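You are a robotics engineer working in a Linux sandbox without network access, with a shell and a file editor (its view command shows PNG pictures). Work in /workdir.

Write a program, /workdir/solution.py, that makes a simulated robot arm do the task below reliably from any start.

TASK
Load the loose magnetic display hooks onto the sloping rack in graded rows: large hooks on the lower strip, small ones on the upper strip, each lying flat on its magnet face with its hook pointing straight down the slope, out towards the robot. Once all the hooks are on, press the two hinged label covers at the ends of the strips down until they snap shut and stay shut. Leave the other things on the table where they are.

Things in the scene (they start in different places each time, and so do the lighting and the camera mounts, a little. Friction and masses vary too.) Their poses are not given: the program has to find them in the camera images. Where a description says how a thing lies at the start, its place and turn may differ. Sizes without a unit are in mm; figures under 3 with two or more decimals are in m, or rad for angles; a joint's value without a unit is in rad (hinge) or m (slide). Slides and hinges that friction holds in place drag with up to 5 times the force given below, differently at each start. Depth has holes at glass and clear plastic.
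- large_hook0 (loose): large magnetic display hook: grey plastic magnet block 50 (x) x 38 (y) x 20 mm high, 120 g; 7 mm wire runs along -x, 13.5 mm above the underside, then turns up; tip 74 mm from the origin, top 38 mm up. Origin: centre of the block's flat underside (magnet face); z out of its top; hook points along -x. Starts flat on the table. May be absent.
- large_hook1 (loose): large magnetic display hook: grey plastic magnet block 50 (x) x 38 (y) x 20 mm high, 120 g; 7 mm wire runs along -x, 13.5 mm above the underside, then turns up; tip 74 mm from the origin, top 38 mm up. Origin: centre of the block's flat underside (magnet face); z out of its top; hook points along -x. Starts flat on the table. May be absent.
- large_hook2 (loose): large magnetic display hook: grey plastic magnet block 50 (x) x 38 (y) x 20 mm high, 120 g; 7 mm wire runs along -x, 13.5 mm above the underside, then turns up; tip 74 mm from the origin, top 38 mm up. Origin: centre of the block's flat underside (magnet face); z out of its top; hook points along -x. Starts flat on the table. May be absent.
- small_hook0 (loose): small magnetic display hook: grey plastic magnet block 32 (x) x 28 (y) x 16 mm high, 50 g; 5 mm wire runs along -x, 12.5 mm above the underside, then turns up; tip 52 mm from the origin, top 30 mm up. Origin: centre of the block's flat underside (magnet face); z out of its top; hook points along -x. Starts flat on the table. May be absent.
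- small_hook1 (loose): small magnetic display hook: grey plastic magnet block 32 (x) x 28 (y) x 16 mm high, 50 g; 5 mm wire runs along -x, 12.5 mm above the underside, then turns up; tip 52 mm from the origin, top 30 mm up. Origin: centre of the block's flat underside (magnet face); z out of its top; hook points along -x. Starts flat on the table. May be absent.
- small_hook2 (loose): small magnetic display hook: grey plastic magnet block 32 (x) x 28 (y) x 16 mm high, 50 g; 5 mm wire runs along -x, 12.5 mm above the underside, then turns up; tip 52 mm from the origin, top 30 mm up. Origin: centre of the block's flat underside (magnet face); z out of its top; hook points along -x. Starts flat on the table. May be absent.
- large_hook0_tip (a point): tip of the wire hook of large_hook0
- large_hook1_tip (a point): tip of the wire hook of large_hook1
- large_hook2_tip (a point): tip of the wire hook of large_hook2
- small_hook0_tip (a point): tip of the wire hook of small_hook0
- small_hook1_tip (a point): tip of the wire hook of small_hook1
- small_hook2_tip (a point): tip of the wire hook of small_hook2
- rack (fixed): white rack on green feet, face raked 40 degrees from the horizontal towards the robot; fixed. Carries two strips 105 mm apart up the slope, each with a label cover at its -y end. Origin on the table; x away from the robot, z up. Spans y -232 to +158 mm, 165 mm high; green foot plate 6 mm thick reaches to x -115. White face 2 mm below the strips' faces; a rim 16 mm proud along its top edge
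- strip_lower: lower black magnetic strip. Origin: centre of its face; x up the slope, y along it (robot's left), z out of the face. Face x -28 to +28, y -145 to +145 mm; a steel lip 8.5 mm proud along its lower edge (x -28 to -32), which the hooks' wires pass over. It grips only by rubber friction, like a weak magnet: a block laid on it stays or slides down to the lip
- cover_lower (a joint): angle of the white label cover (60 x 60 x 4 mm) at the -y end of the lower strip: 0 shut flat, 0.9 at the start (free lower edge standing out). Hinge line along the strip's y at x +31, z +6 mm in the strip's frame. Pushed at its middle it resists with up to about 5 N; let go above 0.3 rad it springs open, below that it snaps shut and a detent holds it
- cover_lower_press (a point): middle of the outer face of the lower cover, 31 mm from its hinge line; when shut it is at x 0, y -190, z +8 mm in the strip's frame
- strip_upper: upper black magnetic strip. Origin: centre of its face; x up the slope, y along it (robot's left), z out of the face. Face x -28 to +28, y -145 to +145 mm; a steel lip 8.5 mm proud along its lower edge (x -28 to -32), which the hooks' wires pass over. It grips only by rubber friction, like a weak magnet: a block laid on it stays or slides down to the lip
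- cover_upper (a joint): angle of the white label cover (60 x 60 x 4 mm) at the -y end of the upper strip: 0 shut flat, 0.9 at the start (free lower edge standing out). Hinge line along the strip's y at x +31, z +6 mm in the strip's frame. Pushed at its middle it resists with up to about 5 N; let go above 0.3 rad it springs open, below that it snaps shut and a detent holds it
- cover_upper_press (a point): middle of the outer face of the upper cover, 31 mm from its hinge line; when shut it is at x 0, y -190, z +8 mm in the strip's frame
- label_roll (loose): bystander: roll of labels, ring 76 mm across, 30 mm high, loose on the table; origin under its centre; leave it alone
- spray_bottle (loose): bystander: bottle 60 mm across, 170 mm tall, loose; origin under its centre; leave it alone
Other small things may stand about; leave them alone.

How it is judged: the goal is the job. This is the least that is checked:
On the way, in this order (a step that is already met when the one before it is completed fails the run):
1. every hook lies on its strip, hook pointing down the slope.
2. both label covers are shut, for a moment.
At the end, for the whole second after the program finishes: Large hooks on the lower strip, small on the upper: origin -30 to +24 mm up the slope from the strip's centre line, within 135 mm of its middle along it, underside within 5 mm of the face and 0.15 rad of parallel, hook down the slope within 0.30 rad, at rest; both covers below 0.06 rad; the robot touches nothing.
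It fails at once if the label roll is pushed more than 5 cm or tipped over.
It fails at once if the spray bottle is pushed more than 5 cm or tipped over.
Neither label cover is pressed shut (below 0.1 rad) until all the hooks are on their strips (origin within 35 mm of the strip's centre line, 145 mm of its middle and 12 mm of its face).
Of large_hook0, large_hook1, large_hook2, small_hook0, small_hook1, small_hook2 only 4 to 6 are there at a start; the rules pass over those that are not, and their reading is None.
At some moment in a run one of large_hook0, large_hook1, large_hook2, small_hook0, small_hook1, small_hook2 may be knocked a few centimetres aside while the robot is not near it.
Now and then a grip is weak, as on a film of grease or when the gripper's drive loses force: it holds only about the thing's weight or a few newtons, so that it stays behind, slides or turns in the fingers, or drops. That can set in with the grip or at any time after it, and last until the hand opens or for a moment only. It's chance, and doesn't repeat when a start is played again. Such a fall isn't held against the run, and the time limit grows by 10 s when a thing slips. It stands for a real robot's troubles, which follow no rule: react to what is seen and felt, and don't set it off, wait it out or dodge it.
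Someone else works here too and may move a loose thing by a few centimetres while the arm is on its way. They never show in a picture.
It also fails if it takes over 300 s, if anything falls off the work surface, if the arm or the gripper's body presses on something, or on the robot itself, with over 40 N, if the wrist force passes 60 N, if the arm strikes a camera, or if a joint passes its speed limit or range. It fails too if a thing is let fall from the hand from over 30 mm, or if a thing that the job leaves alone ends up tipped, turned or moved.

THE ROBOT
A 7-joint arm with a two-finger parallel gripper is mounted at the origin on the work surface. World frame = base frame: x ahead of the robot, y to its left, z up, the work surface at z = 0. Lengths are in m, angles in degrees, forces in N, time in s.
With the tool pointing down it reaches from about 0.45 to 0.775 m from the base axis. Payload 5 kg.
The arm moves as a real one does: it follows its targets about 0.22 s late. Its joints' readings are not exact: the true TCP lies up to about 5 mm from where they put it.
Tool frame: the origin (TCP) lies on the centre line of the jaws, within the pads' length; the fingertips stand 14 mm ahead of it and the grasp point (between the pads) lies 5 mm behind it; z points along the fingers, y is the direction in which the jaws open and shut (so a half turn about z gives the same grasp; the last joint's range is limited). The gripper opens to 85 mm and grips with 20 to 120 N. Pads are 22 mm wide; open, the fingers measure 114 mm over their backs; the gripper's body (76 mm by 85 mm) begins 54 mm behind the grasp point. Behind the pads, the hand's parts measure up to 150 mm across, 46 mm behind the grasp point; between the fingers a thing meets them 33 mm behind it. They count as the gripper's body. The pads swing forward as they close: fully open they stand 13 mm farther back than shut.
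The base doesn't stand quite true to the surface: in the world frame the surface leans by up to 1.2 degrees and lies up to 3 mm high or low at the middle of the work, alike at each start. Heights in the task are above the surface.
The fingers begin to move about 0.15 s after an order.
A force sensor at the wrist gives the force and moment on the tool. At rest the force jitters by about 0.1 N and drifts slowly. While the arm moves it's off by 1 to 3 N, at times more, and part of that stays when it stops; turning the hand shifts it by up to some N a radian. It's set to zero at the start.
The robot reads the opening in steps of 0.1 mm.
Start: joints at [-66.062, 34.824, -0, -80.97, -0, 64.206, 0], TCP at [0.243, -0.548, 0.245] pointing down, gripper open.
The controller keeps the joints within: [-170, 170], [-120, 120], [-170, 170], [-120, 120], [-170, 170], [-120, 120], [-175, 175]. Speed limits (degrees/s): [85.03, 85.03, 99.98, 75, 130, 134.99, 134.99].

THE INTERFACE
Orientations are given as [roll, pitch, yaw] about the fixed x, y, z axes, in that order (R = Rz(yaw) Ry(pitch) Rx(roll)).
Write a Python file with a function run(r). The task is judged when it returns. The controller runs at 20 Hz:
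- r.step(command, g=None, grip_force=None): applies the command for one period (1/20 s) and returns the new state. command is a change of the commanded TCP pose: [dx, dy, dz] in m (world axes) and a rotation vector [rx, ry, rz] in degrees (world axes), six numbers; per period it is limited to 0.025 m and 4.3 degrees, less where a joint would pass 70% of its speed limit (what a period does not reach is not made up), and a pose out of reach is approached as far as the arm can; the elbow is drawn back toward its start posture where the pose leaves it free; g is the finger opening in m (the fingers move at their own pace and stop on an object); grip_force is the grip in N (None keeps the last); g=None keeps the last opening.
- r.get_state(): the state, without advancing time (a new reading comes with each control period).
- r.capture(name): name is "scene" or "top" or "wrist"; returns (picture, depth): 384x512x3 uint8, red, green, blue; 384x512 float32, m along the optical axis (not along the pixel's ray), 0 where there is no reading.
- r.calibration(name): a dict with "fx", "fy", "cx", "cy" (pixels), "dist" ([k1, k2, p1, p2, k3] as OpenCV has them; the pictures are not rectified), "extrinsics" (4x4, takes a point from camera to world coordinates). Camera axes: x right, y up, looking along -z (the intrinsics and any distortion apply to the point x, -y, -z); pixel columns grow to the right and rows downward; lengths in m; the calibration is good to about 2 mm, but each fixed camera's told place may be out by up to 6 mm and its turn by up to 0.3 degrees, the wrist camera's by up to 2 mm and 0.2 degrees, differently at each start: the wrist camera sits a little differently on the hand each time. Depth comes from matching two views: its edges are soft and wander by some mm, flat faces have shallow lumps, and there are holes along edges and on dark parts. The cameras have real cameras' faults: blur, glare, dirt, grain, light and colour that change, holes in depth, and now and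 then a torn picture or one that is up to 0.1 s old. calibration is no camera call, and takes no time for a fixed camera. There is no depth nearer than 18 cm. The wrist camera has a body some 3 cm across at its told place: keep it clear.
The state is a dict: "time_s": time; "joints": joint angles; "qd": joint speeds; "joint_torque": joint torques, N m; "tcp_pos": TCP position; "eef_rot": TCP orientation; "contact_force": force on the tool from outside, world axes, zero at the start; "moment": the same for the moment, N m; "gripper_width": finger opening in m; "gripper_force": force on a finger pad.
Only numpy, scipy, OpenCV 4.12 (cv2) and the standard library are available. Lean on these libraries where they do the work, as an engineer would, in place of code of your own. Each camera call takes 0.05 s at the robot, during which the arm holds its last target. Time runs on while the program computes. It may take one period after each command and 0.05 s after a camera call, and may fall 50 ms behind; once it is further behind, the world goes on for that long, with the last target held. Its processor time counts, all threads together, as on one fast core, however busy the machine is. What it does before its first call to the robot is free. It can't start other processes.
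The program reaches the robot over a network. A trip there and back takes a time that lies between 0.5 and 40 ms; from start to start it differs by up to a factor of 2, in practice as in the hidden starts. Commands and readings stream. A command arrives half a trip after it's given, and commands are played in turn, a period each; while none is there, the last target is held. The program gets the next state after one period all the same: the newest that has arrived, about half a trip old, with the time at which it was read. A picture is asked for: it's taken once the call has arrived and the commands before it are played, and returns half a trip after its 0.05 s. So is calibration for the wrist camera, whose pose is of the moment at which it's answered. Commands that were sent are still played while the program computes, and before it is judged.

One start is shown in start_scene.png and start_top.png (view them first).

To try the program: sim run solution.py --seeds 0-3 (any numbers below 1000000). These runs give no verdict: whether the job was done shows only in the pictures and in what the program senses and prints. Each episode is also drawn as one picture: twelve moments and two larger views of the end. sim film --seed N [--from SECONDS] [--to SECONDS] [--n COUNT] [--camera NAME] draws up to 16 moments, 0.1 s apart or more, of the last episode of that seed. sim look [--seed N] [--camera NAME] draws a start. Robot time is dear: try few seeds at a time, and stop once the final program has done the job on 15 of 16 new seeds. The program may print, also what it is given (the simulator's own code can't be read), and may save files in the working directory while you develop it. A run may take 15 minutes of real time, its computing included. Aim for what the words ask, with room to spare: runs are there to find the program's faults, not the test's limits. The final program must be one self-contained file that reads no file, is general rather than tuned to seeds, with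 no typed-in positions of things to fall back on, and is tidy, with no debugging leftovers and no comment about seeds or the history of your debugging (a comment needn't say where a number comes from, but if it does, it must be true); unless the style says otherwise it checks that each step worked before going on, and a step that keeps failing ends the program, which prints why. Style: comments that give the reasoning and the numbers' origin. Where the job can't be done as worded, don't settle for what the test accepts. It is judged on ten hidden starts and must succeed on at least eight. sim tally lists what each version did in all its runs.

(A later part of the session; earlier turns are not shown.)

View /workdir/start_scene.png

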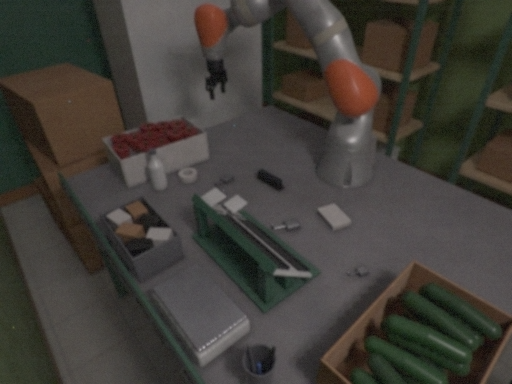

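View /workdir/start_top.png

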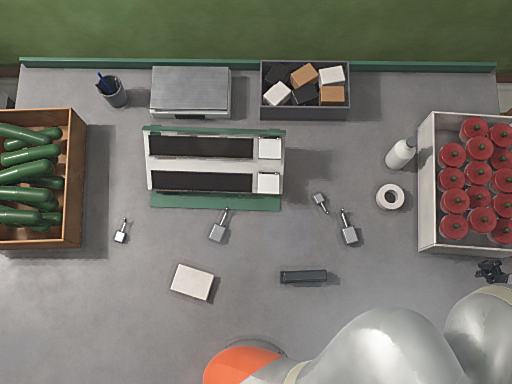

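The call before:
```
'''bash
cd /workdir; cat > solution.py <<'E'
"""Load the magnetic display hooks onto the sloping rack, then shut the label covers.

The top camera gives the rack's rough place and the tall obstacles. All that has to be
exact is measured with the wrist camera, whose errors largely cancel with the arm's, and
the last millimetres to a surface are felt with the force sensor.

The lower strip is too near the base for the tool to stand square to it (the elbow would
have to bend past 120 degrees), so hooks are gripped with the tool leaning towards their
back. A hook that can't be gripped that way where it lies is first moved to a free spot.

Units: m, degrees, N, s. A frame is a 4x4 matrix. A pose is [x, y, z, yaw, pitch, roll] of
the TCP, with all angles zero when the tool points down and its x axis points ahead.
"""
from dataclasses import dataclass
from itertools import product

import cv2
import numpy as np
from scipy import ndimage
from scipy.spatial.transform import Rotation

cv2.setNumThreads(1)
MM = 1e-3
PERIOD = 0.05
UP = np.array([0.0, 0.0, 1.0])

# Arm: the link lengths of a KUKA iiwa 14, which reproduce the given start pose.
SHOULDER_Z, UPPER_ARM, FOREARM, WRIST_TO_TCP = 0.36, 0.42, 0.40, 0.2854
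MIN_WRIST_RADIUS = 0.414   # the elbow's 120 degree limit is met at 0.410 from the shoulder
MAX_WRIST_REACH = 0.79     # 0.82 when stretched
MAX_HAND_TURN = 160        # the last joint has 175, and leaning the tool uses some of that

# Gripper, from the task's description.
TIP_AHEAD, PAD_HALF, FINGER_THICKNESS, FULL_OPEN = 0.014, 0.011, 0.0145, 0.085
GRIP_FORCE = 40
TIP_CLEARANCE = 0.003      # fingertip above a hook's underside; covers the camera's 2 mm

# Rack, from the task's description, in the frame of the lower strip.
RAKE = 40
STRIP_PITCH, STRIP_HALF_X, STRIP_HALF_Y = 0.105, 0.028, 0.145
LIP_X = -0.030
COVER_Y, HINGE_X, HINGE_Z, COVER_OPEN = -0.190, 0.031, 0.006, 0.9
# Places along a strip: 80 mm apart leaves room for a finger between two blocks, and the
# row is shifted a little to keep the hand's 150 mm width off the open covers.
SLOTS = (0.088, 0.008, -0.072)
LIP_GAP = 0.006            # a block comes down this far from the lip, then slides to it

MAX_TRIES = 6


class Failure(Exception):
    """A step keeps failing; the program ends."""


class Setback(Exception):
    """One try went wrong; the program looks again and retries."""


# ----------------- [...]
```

```text
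d/start_21301372.pkl [0.587 0.086 0.063] -1.1
d/start_21301419.pkl [0.582 0.051 0.064] -7.7
d/start_21301421.pkl [0.59  0.046 0.057] -9.6
d/start_21301471.pkl [0.564 0.069 0.056] 4.1
d/start_21308905.pkl [0.594 0.148 0.048] -8.0
d/start_21309179.pkl [ 0.575 -0.012  0.05 ] -5.4
d/sur_21427025.pkl [0.59  0.046 0.057] -9.6
 exact (array([0.5807, 0.0169, 0.0602]), np.float64(-9.13), [0.9462669308289812, 0.9395335036715781]) 0.13457703590393066
 exact (array([0.5801, 0.0175, 0.0603]), np.float64(-9.16), [0.9602938146527099, 0.9413109997032076]) 0.12180566787719727
   0 1.68 s0 [ 383.4 -271.     6. ] -68.6 t1.4 m0.03 | s0 [ 314.7 -194.2   29.6] -55.6 t6.4 m0.18 | s0 [ 286.9 -167.2   29.3] 125.6 t2.3 m0.25 | s0 [ 258.8 -138.8   28.6] 147.2 t1.4 m0.23 | s-90 [433.2 -65.6   8.2] 54.0 t90.9 m0.22 | s-90 [319.4 -24.5   5.4] 69.8 t71.2 m0.17 | l0 [434.   52.6   4.7] -113.7 t1.8 m0.19
   1 0.66 s0 [ 383.8 -267.7    5.3] -67.6 t4.0 m0.01 | s-90 [ 304.7 -188.2   35.7] -59.0 t119.3 m0.25 | s0 [428.9 -58.6   4.7] -101.8 t1.7 m0.04 | s-90 [308.8 -11.2  10. ] -128.1 t107.9 m0.22 | l0 [434.8  55.1   4.6] -116.8 t0.7 m0.02 | s0 [441.4 252.6   3.9] 156.5 t2.5 m0.08
   2 0.59 s0 [427.8 -54.4   3.7] -105.4 t0.3 m0.13 | l0 [435.   58.7   3.6] -115.8 t1.0 m0.07 | s0 [441.1 256.    3.3] 152.2 t1.1 m0.06 | l0 [454.6 364.3   3.3] -172.2 t0.7 m0.01
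   3 0.45 l0 [434.8  59.4   3.3] -116.1 t0.2 m0.14 | s0 [441.3 256.    3. ] 152.0 t1.4 m0.00 | l0 [455.2 363.6   3.1] -170.6 t0.2 m0.00
   4 0.47 s0 [428.4 -56.6   4.2] -104.1 t1.4 m0.04 | l0 [435.9  56.9   4. ] -115.8 t0.1 m0.02 | s0 [440.8 253.2   3.6] 154.9 t0.9 m0.04
   5 0.64 s0 [ 383.9 -268.3    5.4] -68.7 t0.7 m0.05 | s0 [428.  -59.7   4.8] -103.8 t1.1 m0.01 | s90 [305.1 -21.3  12.1] 77.5 t126.1 m0.15 | l-90 [302.5 -10.3   6.1] -97.8 t109.7 m0.20 | l0 [434.6  53.7   4.5] -116.9 t0.3 m0.14
   6 0.78 s0 [ 384.  -268.9    5.9] -68.2 t0.7 m0.06 | s0 [ 278.6 -155.2   28.8] 148.1 t4.0 m0.21 | s0 [428.4 -59.1   5.2] -101.6 t1.0 m0.15 | s90 [305.6 -17.4  11.7] 83.7 t116.4 m0.21 | l0 [434.8  54.    4.8] -115.3 t0.5 m0.01
   7 0.33 l0 [434.9  55.8   4.6] -115.9 t1.2 m0.08
   8 0.36 
   9 0.47 s0 [429.3 -56.6   4.4] -103.0 t0.7 m0.04 | l0 [435.8  57.    4.2] -116.1 t0.6 m0.01 | s0 [440.8 253.6   3.6] 154.9 t1.0 m0.03
   10 0.49 s0 [427.6 -58.5   5.3] -107.0 t0.6 m0.04 | s0 [313.6 -16.1   5.5] -95.7 t13.0 m0.19 | l0 [434.9  55.7   4.5] -116.5 t0.4 m0.00 | s0 [441.2 252.2   2.7] 154.2 t1.0 m0.00 | l0 [645.8 294.4   4.4] -12.9 t0.2 m0.01
d/sur_21427094.pkl [0.564 0.069 0.056] 4.1
 exact (array([0.5747, 0.033 , 0.0604]), np.float64(4.45), [0.9619299627942821, 0.9525060710460967]) 0.11088061332702637
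 exact (array([0.5741, 0.034 , 0.0604]), np.float64(4.39), [0.9722172501474013, 0.9628878869008493]) 0.11267232894897461
   0 1.32 l0 [ 413.5 -386.     7.4] -98.6 t0.4 m0.03 | s0 [457.9 -42.6   5.3] 40.8 t0.1 m0.11 | s90 [307.9 -11.2   9.6] 59.6 t103.7 m0.24
   1 0.54 s0 [ 354.6 -182.9   29.8] 9.0 t1.6 m0.25 | s0 [459.2 -39.4   5.1] 41.9 t0.7 m0.04 | s90 [306.3 -15.1  10.7] 86.7 t109.8 m0.22 | s0 [444.  120.7   4. ] -48.3 t0.8 m0.07 | s0 [321.6 306.9   1.9] 104.3 t1.7 m0.16
   2 0.72 s0 [457.7 -35.    4.3] 44.7 t2.2 m0.04 | s0 [443.  124.5   3.7] -43.0 t1.9 m0.11 | l0 [515.5 304.9   3.8] 51.4 t0.2 m0.02 | s0 [320.6 310.6   2.1] 106.3 t0.5 m0.08
   3 0.67 s0 [442.6 124.5   3.4] -45.2 t1.6 m0.05 | l0 [515.1 305.2   3.3] 51.7 t0.1 m0.01 | s0 [320.  310.8   1.9] 107.6 t0.5 m0.01
   4 0.33 s0 [458.9 -37.4   4.4] 43.4 t0.7 m0.00 | s0 [444.7 121.6   3.7] -45.8 t0.6 m0.01 | s0 [298.3 169.8   7.6] -79.2 t2.1 m0.21
   5 0.21 s0 [458.4 -39.8   4.7] 43.0 t1.3 m0.01 | s90 [306.1 -17.8  11. ] 77.0 t118.5 m0.16
   6 0.84 l0 [ 413.9 -383.8    7. ] -98.8 t0.7 m0.08 | s0 [457.7 -40.1   5.2] 43.2 t0.4 m0.06 | s90 [305.4 -19.3   9.6] 74.0 t107.4 m0.22 | s0 [443.3 119.1   3.9] -47.4 t1.1 m0.07
   7 0.51 s180 [458.8 -39.6  21.3] 62.0 t179.4 m0.24 | s0 [444.2 120.3   4.1] -45.1 t1.1 m0.09
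   8 0.47 
   9 0.36 s0 [458.6 -37.6   5. ] 44.4 t0.5 m0.01 | s0 [444.7 121.4   4.1] -45.3 t1.4 m0.08 | l0 [516.5 302.3   3.6] 50.7 t0.9 m0.02
   10 0.39 s0 [457.3 -40.9   5.1] 46.5 t1.6 m0.01 | l-90 [303.7  -9.2   3.1] -93.0 t96.2 m0.19 | s0 [442.9 117.9   4. ] -46.3 t0.6 m0.02 | l0 [514.2 297.6   3.5] 51.7 t0.4 m0.00
d/sur_21427102.pkl [0.582 0.051 0.064] -7.7
 exact (array([0.5747, 0.0248, 0.0585]), np.float64(-8.49), [0.9613370060808272, 0.9605183721864986]) 0.10316634178161621
 exact (array([0.5746, 0.0258, 0.0588]), np.float64(-8.46), [None, 0.9548752491576525]) 0.10684490203857422
   0 1.48 s0 [ 548.  -306.     6.1] 18.0 t1.1 m0.02 | l0 [ 378.  -208.5    3.7] -176.3 t0.1 m0.01 | s-90 [ 265.2 -142.6   32. ] -163.8 t109.2 m0.25 | s90 [304.2 -20.9   9.4] 80.9 t119.2 m0.15
   1 0.46 s90 [ 544.6 -290.     8.9] 23.6 t93.3 m0.16 | l0 [ 379.4 -204.7    4.1] -177.3 t0.4 m0.04 | s90 [305.3 -19.6   8.5] 79.3 t108.0 m0.23 | l0 [421.8  85.    2.1] -145.3 t1.2 m0.01 | s0 [357.8 191.5   6.6] 75.2 t2.2 m0.24 | s0 [463.6 243.5   1.4] 47.2 t1.8 m0.07
   2 0.49 l0 [421.   89.    2.4] -147.7 t1.5 m0.03 | s0 [463.1 246.7   1.9] 49.4 t0.7 m0.05 | l0 [430.2 398.3   1. ] 124.4 t0.9 m0.00
   3 0.49 l0 [425.4  93.1   2.2] -148.2 t2.9 m0.23 | s0 [463.3 246.6   2. ] 48.6 t0.2 m0.01 | l0 [429.8 398.5   1. ] 125.1 t0.5 m0.00
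   4 0.3 l0 [421.5  86.9   2.4] -147.5 t0.3 m0.00 | s0 [463.2 244.3   1.6] 49.6 t0.3 m0.01
   5 0.49 s90 [ 551.3 -305.7   11.8] -150.9 t111.2 m0.24 | l0 [ 396.6 -214.1    4.4] -177.6 t1.0 m0.12 | s0 [ 339.5 -111.8   27.5] 35.9 t11.5 m0.23 | s90 [304.7 -19.8  12.1] 74.3 t137.3 m0.18
   6 1.11 s0 [ 548.8 -303.7    6.6] 20.1 t1.0 m0.01 | l0 [ 395.8 -214.7    4.5] -177.4 t0.8 m0.02 | s0 [ 266.1 -148.2   27.4] -144.4 t4.4 m0.23 | s0 [ 333.6 -115.1   27.4] 16.8 t3.2 m0.22 | s90 [304.9 -21.5   8.5] 76.6 t111.9 m0.17 | l0 [420.9  83.9   1.6] -145.6 t0.6 m0.02
   7 0.27 s0 [ 549.6 -303.3    6.1] 18.5 t0.2 m0.08 | l0 [425.1  87.3   2.1] -145.9 t1.7 m0.22
   8 0.23 
   9 0.3 s0 [ 333.6 -112.6   27.2] 13.2 t0.9 m0.25 | l0 [421.7  86.4   2.4] -146.2 t0.1 m0.01 | s0 [463.8 244.1   1.5] 47.7 t0.4 m0.02
   10 0.26 l-90 [305.2  -5.8   1.8] -98.0 t99.6 m0.19 | l0 [421.5  86.2   2.3] -148.0 t0.5 m0.00 | s0 [463.9 243.9   2.2] 50.1 t0.7 m0.00
```

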